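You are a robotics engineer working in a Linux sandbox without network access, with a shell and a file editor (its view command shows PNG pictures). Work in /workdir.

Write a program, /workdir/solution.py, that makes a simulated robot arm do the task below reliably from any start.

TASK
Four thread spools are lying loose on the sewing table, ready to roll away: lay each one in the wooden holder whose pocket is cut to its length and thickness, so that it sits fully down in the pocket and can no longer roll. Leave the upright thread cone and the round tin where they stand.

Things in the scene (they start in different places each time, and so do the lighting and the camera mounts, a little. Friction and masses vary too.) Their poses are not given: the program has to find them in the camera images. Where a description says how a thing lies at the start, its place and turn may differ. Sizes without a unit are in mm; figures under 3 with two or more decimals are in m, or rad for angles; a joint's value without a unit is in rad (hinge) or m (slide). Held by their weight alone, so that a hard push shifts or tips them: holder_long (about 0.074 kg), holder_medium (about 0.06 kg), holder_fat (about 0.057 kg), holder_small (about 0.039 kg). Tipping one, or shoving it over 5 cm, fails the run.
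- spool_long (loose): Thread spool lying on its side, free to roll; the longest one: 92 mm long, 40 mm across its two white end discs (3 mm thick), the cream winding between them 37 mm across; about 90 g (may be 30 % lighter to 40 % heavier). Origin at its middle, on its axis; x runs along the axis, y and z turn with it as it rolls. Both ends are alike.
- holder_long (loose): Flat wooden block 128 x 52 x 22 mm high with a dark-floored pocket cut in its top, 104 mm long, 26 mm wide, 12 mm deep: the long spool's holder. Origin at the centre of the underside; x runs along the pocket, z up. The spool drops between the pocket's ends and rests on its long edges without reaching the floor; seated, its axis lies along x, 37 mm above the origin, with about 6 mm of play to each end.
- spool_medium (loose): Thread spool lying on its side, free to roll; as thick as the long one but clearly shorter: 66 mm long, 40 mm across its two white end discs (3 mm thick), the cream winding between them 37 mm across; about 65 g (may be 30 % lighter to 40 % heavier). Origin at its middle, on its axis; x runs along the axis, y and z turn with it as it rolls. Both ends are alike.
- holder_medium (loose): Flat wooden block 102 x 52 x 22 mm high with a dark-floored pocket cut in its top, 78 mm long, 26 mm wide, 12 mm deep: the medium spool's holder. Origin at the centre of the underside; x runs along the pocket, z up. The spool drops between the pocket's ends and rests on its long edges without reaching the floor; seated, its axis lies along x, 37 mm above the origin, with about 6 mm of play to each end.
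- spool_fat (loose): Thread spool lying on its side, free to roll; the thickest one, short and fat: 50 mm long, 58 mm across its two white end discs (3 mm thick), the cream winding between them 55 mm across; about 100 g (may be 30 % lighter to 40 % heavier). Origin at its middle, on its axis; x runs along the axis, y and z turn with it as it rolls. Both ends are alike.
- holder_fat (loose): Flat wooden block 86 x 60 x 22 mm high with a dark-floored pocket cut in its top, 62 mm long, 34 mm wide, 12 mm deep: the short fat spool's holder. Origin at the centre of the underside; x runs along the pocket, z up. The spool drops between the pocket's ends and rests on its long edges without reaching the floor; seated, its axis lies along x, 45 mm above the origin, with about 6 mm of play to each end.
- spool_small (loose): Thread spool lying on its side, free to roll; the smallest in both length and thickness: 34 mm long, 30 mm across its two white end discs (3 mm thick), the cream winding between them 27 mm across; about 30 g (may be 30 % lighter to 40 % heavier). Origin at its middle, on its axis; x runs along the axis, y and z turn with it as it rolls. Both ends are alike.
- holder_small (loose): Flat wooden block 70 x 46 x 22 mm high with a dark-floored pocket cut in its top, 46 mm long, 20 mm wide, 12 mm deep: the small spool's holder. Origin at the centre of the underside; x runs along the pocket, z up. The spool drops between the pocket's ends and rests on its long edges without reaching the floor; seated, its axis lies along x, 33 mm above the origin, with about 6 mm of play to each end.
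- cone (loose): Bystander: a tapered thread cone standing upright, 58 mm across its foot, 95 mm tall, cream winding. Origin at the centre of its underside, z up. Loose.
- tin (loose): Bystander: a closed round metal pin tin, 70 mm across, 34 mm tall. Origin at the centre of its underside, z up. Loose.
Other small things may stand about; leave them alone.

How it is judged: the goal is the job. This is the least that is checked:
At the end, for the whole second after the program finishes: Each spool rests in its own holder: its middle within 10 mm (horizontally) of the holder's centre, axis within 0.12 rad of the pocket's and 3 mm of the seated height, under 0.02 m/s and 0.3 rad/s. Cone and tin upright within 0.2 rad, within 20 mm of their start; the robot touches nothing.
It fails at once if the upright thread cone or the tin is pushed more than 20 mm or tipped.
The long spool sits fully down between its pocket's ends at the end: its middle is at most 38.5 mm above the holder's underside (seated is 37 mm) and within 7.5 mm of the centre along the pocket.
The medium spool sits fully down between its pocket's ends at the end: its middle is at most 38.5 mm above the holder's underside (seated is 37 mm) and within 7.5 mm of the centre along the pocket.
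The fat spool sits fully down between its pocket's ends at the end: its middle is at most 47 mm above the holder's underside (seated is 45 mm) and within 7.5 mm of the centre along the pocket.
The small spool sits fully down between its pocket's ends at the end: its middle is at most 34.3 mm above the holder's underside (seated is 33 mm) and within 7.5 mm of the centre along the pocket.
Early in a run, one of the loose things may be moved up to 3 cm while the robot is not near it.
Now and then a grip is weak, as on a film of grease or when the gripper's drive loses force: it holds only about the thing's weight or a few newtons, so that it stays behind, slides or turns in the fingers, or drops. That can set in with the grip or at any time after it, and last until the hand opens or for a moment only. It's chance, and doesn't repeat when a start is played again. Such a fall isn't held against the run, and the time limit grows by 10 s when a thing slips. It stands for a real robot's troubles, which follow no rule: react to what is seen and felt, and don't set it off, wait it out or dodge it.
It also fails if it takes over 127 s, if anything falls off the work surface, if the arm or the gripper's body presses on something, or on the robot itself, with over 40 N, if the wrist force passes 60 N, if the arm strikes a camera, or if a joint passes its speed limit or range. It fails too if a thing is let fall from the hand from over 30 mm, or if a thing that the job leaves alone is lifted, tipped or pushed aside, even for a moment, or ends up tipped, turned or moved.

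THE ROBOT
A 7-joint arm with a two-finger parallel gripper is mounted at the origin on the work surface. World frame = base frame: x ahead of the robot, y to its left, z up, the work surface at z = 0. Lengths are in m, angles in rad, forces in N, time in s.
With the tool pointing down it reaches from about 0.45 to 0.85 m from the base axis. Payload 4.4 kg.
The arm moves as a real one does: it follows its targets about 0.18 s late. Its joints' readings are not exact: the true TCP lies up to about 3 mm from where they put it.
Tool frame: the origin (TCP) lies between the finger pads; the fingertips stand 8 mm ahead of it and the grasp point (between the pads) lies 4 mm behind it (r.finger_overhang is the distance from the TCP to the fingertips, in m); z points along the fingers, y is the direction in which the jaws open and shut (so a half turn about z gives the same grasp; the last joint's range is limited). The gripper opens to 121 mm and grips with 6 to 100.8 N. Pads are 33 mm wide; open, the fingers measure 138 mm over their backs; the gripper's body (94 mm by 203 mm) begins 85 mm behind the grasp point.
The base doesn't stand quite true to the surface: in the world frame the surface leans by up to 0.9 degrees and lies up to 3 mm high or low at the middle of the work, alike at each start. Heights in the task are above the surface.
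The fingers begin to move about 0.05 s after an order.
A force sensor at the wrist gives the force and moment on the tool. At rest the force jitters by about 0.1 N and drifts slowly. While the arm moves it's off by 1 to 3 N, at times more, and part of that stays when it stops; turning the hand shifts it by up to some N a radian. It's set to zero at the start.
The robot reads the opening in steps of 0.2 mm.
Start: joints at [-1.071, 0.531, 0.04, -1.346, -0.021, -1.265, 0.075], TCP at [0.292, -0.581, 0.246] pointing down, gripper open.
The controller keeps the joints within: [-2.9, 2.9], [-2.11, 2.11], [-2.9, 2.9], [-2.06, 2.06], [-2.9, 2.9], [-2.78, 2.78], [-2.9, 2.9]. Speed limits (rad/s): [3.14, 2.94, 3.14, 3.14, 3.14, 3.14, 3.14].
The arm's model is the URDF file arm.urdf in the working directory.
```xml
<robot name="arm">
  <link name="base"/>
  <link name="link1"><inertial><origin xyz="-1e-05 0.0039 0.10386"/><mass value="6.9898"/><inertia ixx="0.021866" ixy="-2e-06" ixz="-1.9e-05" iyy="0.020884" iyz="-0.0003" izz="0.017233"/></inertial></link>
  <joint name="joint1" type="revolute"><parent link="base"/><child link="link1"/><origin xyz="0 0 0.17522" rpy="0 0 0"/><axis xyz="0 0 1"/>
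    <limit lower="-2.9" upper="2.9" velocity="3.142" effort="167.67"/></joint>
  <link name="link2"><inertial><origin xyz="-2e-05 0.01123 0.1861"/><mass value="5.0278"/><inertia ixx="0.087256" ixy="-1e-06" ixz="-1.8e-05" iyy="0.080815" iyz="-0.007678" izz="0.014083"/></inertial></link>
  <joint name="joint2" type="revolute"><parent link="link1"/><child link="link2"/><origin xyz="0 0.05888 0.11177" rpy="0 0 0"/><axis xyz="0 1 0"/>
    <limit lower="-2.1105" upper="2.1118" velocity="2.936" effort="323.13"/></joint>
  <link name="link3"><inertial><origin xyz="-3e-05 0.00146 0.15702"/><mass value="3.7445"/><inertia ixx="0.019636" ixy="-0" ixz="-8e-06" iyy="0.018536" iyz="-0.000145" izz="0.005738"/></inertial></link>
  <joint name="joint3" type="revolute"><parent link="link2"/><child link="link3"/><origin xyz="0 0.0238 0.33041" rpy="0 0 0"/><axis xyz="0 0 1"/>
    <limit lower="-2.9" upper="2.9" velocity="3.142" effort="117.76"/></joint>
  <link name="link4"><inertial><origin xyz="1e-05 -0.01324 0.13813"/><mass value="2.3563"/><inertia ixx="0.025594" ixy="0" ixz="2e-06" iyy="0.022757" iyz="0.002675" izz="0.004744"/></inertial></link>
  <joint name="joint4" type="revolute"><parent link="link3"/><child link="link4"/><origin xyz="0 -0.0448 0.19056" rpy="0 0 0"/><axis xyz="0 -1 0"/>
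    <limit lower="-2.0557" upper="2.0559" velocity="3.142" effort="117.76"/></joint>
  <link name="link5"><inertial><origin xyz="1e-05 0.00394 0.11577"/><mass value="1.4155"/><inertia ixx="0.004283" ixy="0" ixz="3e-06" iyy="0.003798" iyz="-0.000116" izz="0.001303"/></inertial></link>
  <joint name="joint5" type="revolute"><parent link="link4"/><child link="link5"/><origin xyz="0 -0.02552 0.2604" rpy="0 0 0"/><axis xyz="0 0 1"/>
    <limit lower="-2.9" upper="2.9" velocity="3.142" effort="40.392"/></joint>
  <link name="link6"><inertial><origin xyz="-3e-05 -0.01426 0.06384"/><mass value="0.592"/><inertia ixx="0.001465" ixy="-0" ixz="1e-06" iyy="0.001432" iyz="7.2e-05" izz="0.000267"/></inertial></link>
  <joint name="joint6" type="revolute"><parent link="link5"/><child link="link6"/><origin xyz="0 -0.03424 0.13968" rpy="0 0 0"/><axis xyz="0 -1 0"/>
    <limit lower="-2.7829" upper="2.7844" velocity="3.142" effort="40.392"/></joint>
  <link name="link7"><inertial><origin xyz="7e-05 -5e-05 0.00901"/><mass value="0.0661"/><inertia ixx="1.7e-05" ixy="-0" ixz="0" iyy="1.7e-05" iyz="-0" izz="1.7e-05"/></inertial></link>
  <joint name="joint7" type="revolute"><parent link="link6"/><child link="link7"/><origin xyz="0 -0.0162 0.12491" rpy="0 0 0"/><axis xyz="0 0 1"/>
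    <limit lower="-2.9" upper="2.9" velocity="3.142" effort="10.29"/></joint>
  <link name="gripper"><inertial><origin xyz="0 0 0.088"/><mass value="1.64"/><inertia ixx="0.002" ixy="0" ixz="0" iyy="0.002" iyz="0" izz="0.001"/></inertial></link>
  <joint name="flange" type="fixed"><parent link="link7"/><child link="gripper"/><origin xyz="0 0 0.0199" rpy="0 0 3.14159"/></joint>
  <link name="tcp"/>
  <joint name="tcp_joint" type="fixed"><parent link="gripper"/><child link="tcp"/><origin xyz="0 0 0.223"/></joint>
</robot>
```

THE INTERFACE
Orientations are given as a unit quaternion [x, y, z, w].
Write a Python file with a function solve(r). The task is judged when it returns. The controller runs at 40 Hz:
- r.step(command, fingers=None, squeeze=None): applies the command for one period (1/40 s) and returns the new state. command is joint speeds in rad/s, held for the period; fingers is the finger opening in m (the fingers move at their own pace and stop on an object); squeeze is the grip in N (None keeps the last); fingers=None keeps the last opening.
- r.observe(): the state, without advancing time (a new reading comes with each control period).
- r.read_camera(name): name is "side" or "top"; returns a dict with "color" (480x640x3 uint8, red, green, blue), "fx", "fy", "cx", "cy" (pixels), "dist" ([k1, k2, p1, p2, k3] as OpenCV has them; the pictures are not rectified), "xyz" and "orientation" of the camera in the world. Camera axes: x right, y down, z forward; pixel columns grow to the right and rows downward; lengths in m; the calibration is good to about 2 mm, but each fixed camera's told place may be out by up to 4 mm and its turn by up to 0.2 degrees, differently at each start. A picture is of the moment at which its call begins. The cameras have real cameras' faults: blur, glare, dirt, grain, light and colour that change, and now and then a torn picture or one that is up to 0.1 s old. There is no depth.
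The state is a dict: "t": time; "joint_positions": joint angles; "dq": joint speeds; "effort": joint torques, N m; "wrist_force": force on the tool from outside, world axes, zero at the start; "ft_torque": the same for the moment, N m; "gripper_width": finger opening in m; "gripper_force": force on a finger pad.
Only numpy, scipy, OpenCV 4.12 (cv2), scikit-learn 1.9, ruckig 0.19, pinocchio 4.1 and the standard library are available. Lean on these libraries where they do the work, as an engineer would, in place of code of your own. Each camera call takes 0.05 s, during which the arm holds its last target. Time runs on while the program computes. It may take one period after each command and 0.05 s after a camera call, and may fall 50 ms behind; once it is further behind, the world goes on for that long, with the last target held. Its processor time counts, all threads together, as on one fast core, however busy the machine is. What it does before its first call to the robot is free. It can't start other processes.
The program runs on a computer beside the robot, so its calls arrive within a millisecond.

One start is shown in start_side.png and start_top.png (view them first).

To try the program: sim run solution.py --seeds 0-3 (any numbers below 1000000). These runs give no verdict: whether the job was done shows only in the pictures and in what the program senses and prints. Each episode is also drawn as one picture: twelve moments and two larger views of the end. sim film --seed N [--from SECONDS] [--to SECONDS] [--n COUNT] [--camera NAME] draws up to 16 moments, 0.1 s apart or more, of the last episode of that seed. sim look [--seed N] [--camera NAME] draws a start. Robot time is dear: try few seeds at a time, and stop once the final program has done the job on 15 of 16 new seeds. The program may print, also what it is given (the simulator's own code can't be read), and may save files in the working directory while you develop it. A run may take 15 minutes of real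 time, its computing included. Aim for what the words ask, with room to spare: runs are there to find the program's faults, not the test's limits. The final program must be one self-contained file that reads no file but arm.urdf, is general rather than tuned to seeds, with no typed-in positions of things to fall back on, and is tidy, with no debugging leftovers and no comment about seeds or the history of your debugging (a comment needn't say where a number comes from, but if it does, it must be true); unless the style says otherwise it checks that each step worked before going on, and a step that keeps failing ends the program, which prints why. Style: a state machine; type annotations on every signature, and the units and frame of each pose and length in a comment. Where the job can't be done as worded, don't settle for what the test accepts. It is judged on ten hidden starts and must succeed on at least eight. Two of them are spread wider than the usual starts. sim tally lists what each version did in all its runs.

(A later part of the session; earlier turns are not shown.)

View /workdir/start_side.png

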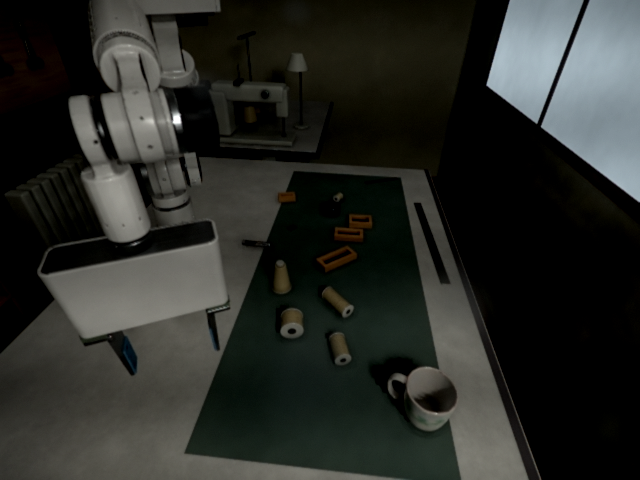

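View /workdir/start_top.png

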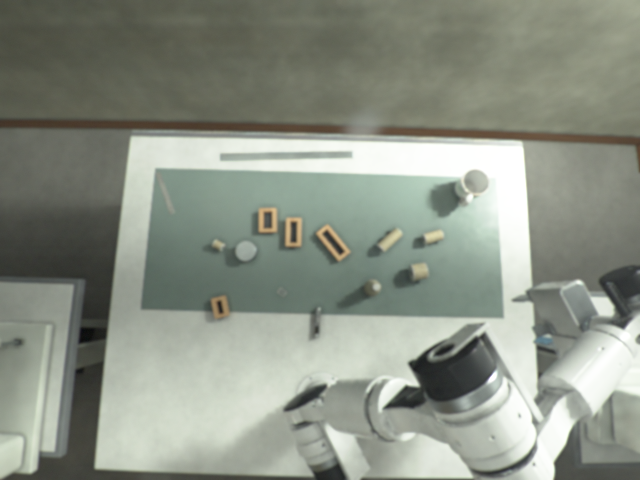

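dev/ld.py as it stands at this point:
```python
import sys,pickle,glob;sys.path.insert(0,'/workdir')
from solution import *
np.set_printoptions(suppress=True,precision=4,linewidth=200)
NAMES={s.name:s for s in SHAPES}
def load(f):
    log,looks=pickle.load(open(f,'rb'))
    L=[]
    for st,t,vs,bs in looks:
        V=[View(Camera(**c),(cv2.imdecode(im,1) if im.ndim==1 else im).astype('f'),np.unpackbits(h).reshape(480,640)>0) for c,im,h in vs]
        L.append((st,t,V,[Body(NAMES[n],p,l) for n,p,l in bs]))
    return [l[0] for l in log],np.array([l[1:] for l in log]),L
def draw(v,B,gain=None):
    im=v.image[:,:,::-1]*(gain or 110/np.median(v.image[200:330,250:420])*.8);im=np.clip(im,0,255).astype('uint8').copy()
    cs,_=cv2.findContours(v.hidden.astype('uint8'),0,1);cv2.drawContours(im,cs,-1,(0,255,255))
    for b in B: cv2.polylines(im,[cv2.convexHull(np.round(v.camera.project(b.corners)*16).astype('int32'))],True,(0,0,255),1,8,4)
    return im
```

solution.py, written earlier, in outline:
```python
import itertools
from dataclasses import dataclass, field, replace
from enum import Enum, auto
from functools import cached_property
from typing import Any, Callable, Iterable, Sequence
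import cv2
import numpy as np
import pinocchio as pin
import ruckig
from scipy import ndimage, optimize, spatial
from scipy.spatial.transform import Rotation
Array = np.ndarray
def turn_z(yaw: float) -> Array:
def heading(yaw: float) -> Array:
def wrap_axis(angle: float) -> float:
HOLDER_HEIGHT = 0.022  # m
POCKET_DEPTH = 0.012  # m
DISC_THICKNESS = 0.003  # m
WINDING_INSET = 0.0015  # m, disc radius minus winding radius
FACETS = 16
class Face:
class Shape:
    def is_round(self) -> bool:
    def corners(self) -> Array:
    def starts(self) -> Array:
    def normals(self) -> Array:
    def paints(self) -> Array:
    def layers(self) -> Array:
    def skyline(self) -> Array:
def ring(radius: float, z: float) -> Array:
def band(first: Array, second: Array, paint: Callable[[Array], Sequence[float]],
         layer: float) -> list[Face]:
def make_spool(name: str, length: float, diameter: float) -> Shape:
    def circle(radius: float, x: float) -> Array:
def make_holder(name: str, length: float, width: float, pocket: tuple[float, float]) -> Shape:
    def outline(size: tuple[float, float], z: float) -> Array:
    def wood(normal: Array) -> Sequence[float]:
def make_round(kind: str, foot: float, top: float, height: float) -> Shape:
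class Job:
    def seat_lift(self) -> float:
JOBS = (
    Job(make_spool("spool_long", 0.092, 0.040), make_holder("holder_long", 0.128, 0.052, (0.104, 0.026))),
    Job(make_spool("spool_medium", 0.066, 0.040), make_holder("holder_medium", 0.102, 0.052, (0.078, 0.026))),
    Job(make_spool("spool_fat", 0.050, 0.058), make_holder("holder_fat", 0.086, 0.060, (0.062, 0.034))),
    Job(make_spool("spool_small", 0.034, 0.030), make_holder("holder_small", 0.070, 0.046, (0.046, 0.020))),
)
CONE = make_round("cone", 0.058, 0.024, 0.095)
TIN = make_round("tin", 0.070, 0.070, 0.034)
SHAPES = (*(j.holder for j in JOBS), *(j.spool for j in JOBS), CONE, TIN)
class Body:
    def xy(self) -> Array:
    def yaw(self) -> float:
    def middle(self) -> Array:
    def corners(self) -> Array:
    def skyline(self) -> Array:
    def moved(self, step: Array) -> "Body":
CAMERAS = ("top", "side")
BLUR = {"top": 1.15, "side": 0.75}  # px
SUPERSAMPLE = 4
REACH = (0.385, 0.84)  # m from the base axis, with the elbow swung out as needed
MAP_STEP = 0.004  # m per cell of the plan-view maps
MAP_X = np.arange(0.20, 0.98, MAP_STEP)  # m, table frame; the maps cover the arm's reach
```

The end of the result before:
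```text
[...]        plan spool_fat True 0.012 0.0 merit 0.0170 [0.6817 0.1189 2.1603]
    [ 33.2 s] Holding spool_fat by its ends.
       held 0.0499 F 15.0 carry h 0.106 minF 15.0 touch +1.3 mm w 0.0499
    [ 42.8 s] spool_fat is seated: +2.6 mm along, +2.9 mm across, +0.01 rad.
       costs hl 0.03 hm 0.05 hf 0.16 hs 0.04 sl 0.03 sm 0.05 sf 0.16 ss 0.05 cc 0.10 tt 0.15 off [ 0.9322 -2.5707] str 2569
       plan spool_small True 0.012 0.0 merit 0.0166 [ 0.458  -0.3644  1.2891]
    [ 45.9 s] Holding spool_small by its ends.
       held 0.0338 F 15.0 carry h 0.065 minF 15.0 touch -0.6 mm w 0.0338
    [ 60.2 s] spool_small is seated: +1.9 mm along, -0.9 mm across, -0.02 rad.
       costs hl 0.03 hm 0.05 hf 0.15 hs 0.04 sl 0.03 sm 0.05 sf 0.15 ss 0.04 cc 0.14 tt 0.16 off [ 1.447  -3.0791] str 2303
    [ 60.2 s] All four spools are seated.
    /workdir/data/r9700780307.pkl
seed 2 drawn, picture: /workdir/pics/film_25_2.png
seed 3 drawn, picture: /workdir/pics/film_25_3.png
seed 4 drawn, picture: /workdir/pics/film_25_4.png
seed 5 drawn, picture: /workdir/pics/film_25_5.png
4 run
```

```bash
cd /workdir; cat > dev/a4.py <<'E'
from ld import *
S,A,L=load('data/r9720964074.pkl')
k=np.searchsorted(A[:,0],22.6);print(A[k:k+100:4][:,[0,3,5,6,7,8,9,10]])
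ims=[]
for f in sorted(glob.glob('data/r*.pkl')):
    S,A,L=load(f);st,t,V,B=L[-1];D={b.shape:b for b in B};row=[]
    for j in JOBS:
        P=[D[j.holder],D[j.spool]];O=[b for b in B if b not in P];out=''
        for vs in (V,V[:1],V[1:]):
            r=refine(P,vs,O);r=refine(r.bodies,vs,O);h,s=r.bodies
            out+=' | %s %s'%((np.r_[(s.xy-h.xy)@turn_z(h.yaw)[:2,:2]]*1000).round(1),{k:round(v,2) for k,v in r.misfit.items()})
            if len(vs)==2:R=r
        print(f[-8:],j.spool.name.ljust(13),out)
        for v in V:
            c=v.camera.project(P[1].middle).astype(int);im=v.image[c[1]-22:c[1]+26,c[0]-24:c[0]+24,::-1];im=cv2.resize(np.clip(im*230/im.max(),0,255).astype('uint8'),None,fx=5,fy=5,interpolation=cv2.INTER_CUBIC)
            for b in R.bodies:cv2.polylines(im,[cv2.convexHull(((v.camera.project(b.corners)-c+[24.5,22.5])*5).astype('int32'))],True,(0,0,255))
            row.append(im)
    ims.append(np.hstack(row))
cv2.imwrite('dev/z.png',np.vstack(ims))
S,A,L=load('data/r9749242196.pkl')
for st,t,V,B in L[1:6]:
    b=[b for b in B if b.shape.name=='holder_long'][0];O=[x for x in B if x is not b]
    print(st,t,b.pose,[(round(Patch(v,[b],O).visible,2),fit([b],[v],O).misfit,fit([b],[v],O).body.pose) for v in V])
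E
python dev/a4.py
```

View /workdir/dev/z.png

```text
[[22.6083  0.048   0.0534  0.0598 -0.3677 -0.4994  0.0661 15.    ]
 [22.7083  0.0459  0.05   -0.0445  0.1168 -0.4921  0.0661 14.9997]
 [22.8083  0.0444  0.0474  0.0594 -0.0868 -0.747   0.0661 15.0002]
 [22.9083  0.0432  0.0456 -0.0722 -0.0524 -0.6541  0.0661 14.9998]
 [23.0083  0.0423  0.0442 -0.1192  0.0443 -0.6592  0.0661 14.9999]
 [23.1083  0.0414  0.0432 -0.091  -0.134  -0.4927  0.0661 15.0002]
 [23.2083  0.0405  0.0422  0.0802  0.0808 -0.4376  0.0661 14.9997]
 [23.3083  0.0396  0.0413  0.0189  0.065  -0.4133  0.0661 15.0003]
 [23.4083  0.0387  0.0405 -0.3718  0.3531  1.0054  0.0661 14.9999]
 [23.5083  0.0378  0.0396 -0.2754  0.2076  0.7214  0.0661 15.0008]
 [23.6083  0.0369  0.0386 -0.0171  0.2214  0.0148  0.0661 14.9997]
 [23.7083  0.036   0.0376 -0.1884  0.1556 -0.0919  0.0661 14.9991]
 [23.8083  0.0351  0.0368 -0.5471 -0.2247  1.6101  0.0661 14.9998]
 [23.9083  0.0342  0.036  -0.4335 -0.2396  1.7226  0.0661 14.9995]
 [24.0083  0.0333  0.035  -0.2729 -0.2552  1.451   0.0661 14.9988]
 [24.1083  0.0324  0.0341 -0.079  -0.0312  1.6589  0.0661 14.9996]
 [24.2083  0.0315  0.0332 -0.103  -0.1964  1.65    0.0661 14.9995]
 [24.3083  0.0306  0.0322 -0.1902 -0.2902  1.3932  0.0661 15.0009]
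 [24.4083  0.0297  0.0313 -0.2063 -0.3205  1.4745  0.0661 15.0002]
 [24.5083  0.0288  0.0304 -0.1557 -0.3335  1.434   0.0661 15.    ]
 [24.6083  0.0279  0.0295 -0.0784 -0.0927  1.3612  0.0661 15.0001]
 [24.7083  0.0275  0.0291 -1.4205 -0.03   11.1101  0.0661 20.1437]
 [24.8083  0.0275  0.029  -2.1238 -1.6497 12.5418  0.0747  6.1379]
 [24.9083  0.0275  0.029  -2.2694 -1.5175 13.421   0.0776  6.5559]
 [25.0083  0.0277  0.029  -2.3019 -1.5519 13.7508  0.0779  6.6792]]
0267.pkl spool_long     | [0. 0.] {'top': 0.04, 'side': 0.07} | [ 2.6 -0. ] {'top': 0.04} | [0. 0.] {'side': 0.07}
0267.pkl spool_medium   | [-0.4 -1.4] {'top': 0.04, 'side': 0.09} | [ 2.3 -3.9] {'top': 0.03} | [-1.  -0.3] {'side': 0.09}
0267.pkl spool_fat      | [-0.3  0.5] {'top': 0.02, 'side': 0.06} | [-2.4 -1. ] {'top': 0.01} | [0.2 0.2] {'side': 0.07}
0267.pkl spool_small    | [ 1.2 -1.2] {'top': 0.03, 'side': 0.06} | [ 4.  -2.2] {'top': 0.03} | [ 1.  -0.9] {'side': 0.06}
0307.pkl spool_long     | [1.9 0.4] {'top': 0.02, 'side': 0.03} | [2.4 3.7] {'top': 0.02} | [ 2.4 -0.5] {'side': 0.03}
0307.pkl spool_medium   | [ 0.7 -1.8] {'top': 0.03, 'side': 0.06} | [ 1.2 -3.3] {'top': 0.03} | [-0.3 -0.3] {'side': 0.06}
0307.pkl spool_fat      | [3.  3.7] {'top': 0.11, 'side': 0.14} | [3.6 3.2] {'top': 0.1} | [2.3 4.3] {'side': 0.14}
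0307.pkl spool_small    | [ 1.8 -0.8] {'top': 0.03, 'side': 0.04} | [ 2.1 -1.7] {'top': 0.02} | [0.9 0.2] {'side': 0.04}
4074.pkl spool_long     | [-1.2 -2.9] {'top': 0.08, 'side': 0.03} | [-1.8 -3.7] {'top': 0.08} | [-1.8 -1.5] {'side': 0.03}
4074.pkl spool_medium   | [-0.2  2.7] {'top': 0.04, 'side': 0.03} | [0.9 3.2] {'top': 0.04} | [-2.3 -0.3] {'side': 0.03}
4074.pkl spool_fat      | [-1.3  1.7] {'top': 0.04, 'side': 0.04} | [-0.1  4.6] {'top': 0.04} | [-3.5 -2. ] {'side': 0.04}
4074.pkl spool_small    | [-2.4  1.8] {'top': 0.02, 'side': 0.03} | [-2.4  2.2] {'top': 0.02} | [-1.8 -0.2] {'side': 0.03}
2196.pkl spool_long     | [-1.1 -0.2] {'top': 0.03, 'side': 0.05} | [ 0.4 -0.8] {'top': 0.03} | [-0.1 -0.1] {'side': 0.05}
2196.pkl spool_medium   | [-3.   2.4] {'top': 0.06, 'side': 0.14} | [-2.3  3.2] {'top': 0.05} | [-2.7  0.9] {'side': 0.14}
2196.pkl spool_fat      | [ 1.3 -1.2] {'top': 0.05, 'side': 0.19} | [ 0.3 -0.1] {'top': 0.05} | [ 1.3 -3. ] {'side': 0.18}
2196.pkl spool_small    | [ 2.2 -0.3] {'top': 0.02, 'side': 0.07} | [ 2.6 -0.7] {'top': 0.02} | [-0.8  8.4] {'side': 0.04}
LOOK 3.95 [0.5102 0.0713 2.6156] [(np.float64(1.0), {'top': 0.01894788430726115}, array([0.5114, 0.0714, 2.6165])), (np.float64(0.99), {'side': 0.08625696094261308}, array([0.5117, 0.0701, 2.6127]))]
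APPROACH 7.0333 [0.5113 0.0711 2.614 ] [(np.float64(1.0), {'top': 0.019968318652662638}, array([0.5117, 0.0714, 2.6146])), (np.float64(0.99), {'side': 0.06723472052056584}, array([0.5112, 0.0702, 2.6283]))]
CARRY 11.7583 [0.5113 0.0711 2.614 ] [(np.float64(0.0), {}, array([0.5113, 0.0711, 2.614 ])), (np.float64(0.83), {'side': 0.17802351771236097}, array([0.5014, 0.0826, 2.606 ]))]
LOOK 15.2083 [0.5113 0.0711 2.614 ] [(np.float64(1.0), {'top': 0.14072660969392783}, array([0.499 , 0.0833, 2.6215])), (np.float64(0.99), {'side': 0.06676593477744681}, array([0.5025, 0.0846, 2.6193]))]
CARRY 19.4083 [0.5025 0.0872 2.6211] [(np.float64(0.0), {}, array([0.5025, 0.0872, 2.6211])), (np.float64(0.83), {'side': 0.0970513455810027}, array([0.5032, 0.0859, 2.6114]))]
```

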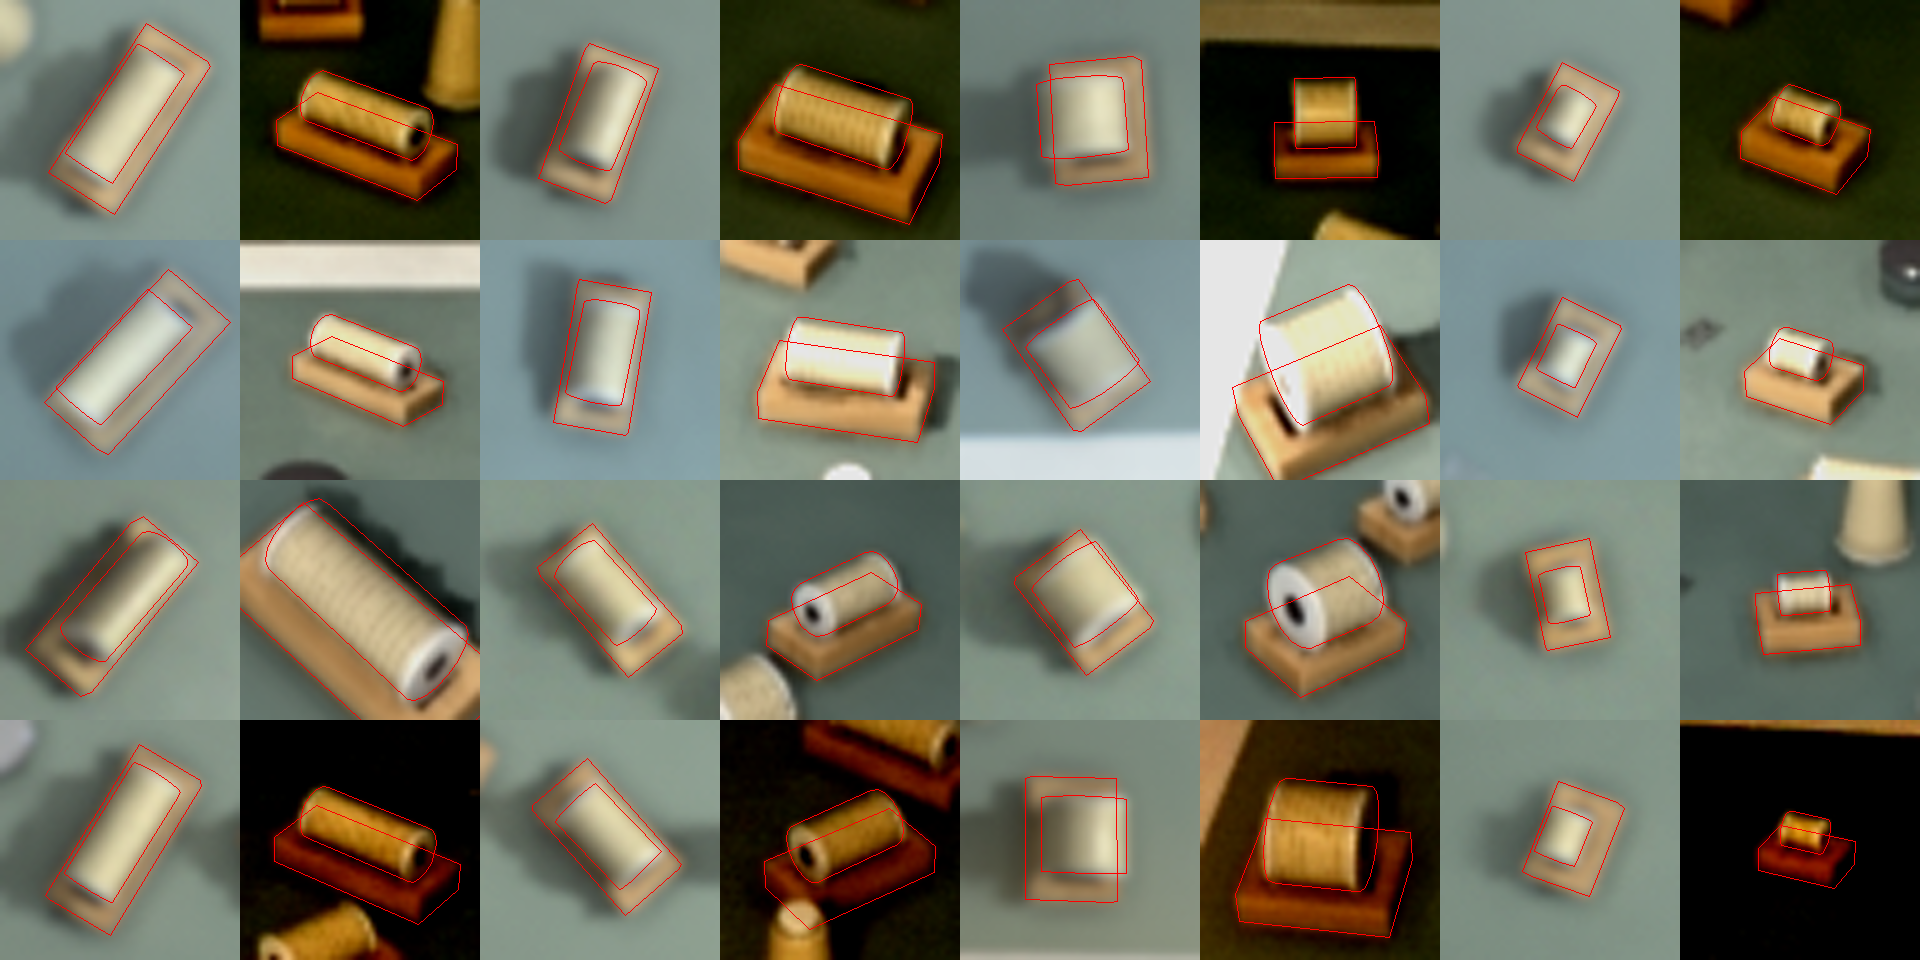

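```bash
cd /workdir; cat > dev/a5.py <<'E'
from ld import *
import solution as so
data=[]
for f in sorted(glob.glob('data/r*.pkl')):
    S,A,L=load(f);data.append(L[-1])
def run(label,mk=lambda s:s):
    res=[]
    for st,t,V,B in data:
        D={b.shape:b for b in B}
        for j in JOBS:
            P=[D[j.holder],D[j.spool]];O=[b for b in B if b not in P];o=[]
            P=[replace(P[0],shape=mk(j.holder)),Body(j.spool,P[0].pose.copy(),j.seat_lift)]
            for vs in (V,V[:1],V[1:]):
                r=refine(P,vs,O);r=refine(r.bodies,vs,O);h,s=r.bodies
                o.append((s.xy-h.xy)@turn_z(h.yaw)[:2,:2]*1000)
            res.append(o)
    res=np.array(res);rms=lambda x:'%.2f(%.1f)'%(np.sqrt((x**2).mean()),abs(x).max())
    print(label,'across both/top/side',rms(res[:,0,1]),rms(res[:,1,1]),rms(res[:,2,1]),'along top-side',rms(res[:,1,0]-res[:,2,0]),res[:,0,0].round(1))
def split(h,n):
    faces=[];k=0
    tot=4+4*n
    for f in h.faces:
        if f.layer==3:
            c=f.corners
            for i in range(n):
                a,b=i/n,(i+1)/n
                q=np.array([c[0]+(c[1]-c[0])*a,c[0]+(c[1]-c[0])*b,c[3]+(c[2]-c[3])*b,c[3]+(c[2]-c[3])*a])
                p=np.zeros(tot);p[0]=1;p[4+k]=.3;k+=1;faces.append(Face(q,f.normal,p,3))
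        else: faces.append(replace(f,paint=np.r_[f.paint,np.zeros(4*n)]))
    return replace(h,faces=faces)
if __name__=='__main__':
  run('base')
  run('split1',lambda h:split(h,1));run('split2',lambda h:split(h,2))
  for w in (.05,.5):
    so.BRIGHTNESS_WEIGHT=w;run('w%g'%w);run('w%g split2'%w,lambda h:split(h,2))
  so.BRIGHTNESS_WEIGHT=.2
  op=so.opponent
  def op2(c,b):
    o=op(c,b);l=o[...,2:]/so.BRIGHTNESS_WEIGHT;m=np.median(l);return np.concatenate([o[...,:2]/(l+.3*m)*1.3*m,o[...,2:]],-1)
  so.opponent=op2;run('norm');run('norm split2',lambda h:split(h,2))
  so.BRIGHTNESS_WEIGHT=.08;run('norm w.08');run('norm w.08 split2',lambda h:split(h,2))
E
OMP_NUM_THREADS=1 python dev/a5.py
```

```text
base across both/top/side 1.75(3.4) 2.71(4.9) 2.50(8.4) along top-side 2.69(4.5) [ 0.  -0.1 -0.3  1.7  1.5  0.5  2.9  1.8 -0.9 -0.2 -1.4 -2.3 -1.1 -2.5  1.4  2.2]
split1 across both/top/side 1.51(3.6) 2.22(6.0) 3.24(11.4) along top-side 2.23(5.8) [-0.3 -1.5  0.2  0.3  1.8  0.6  1.3  1.3 -2.7 -3.4 -3.3 -2.1 -1.2 -3.4  1.2 -0.1]
split2 across both/top/side 1.61(3.9) 3.16(7.0) 3.01(10.0) along top-side 1.99(4.4) [ 0.2 -1.1  0.2  0.6  1.8  0.5  1.6  1.1 -3.1 -3.5 -2.8 -2.  -0.2 -3.8  1.4  0.9]
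w0.05 across both/top/side 1.74(3.6) 2.88(5.4) 2.21(7.4) along top-side 2.50(3.9) [ 0.  -0.2 -0.1  1.3  1.6  0.5  3.   1.9 -1.3 -0.1 -0.7 -2.3 -1.1 -2.6  1.3  2.2]
w0.05 split2 across both/top/side 1.57(3.6) 3.46(8.2) 2.94(9.7) along top-side 2.04(4.8) [ 0.3 -1.3  0.2  0.3  1.5  0.4  1.4  1.3 -3.  -3.2 -3.1 -2.  -0.8 -3.6  1.1  1.1]
w0.5 across both/top/side 1.70(4.0) 3.33(5.7) 2.50(8.7) along top-side 2.71(4.4) [ 0.  -0.3 -0.   1.6  1.4  0.5  2.3  2.2 -1.1 -0.7 -1.9 -2.4 -0.  -3.3  1.   1.8]
w0.5 split2 across both/top/side 1.66(3.7) 3.20(6.2) 2.95(11.0) along top-side 2.13(4.7) [ 0.1 -1.5  0.   0.3  2.   0.6  1.1  1.4 -3.2 -3.4 -3.1 -2.1 -1.2 -5.   1.1  0.2]
norm across both/top/side 1.07(1.7) 1.66(2.7) 2.05(4.9) along top-side 1.84(4.2) [-0.3  0.1  0.1  0.7  2.5  2.4  1.4  0.8 -1.7 -1.4 -2.3 -3.1 -1.2 -3.   0.7  2.4]
norm split2 across both/top/side 1.08(2.1) 1.49(4.1) 2.48(5.0) along top-side 1.53(3.1) [-0.3 -0.9  0.1  0.8  2.2  1.6  0.4  1.2 -2.5 -1.4 -2.5 -2.8 -1.1 -3.8  0.6  1.4]
norm w.08 across both/top/side 1.09(1.8) 1.65(2.8) 2.35(6.3) along top-side 1.77(4.8) [-0.6  0.1 -0.2  0.5  2.8  2.5  1.2  0.7 -1.6 -1.3 -2.3 -2.9 -1.8 -3.2  0.6  2.5]
norm w.08 split2 across both/top/side 1.22(2.4) 1.46(4.1) 2.64(5.4) along top-side 1.53(2.9) [-0.1 -1.  -0.4  1.   3.7  1.7  0.3  1.4 -2.6 -1.6 -2.3 -3.  -1.2 -2.7  0.4  1.5]
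```

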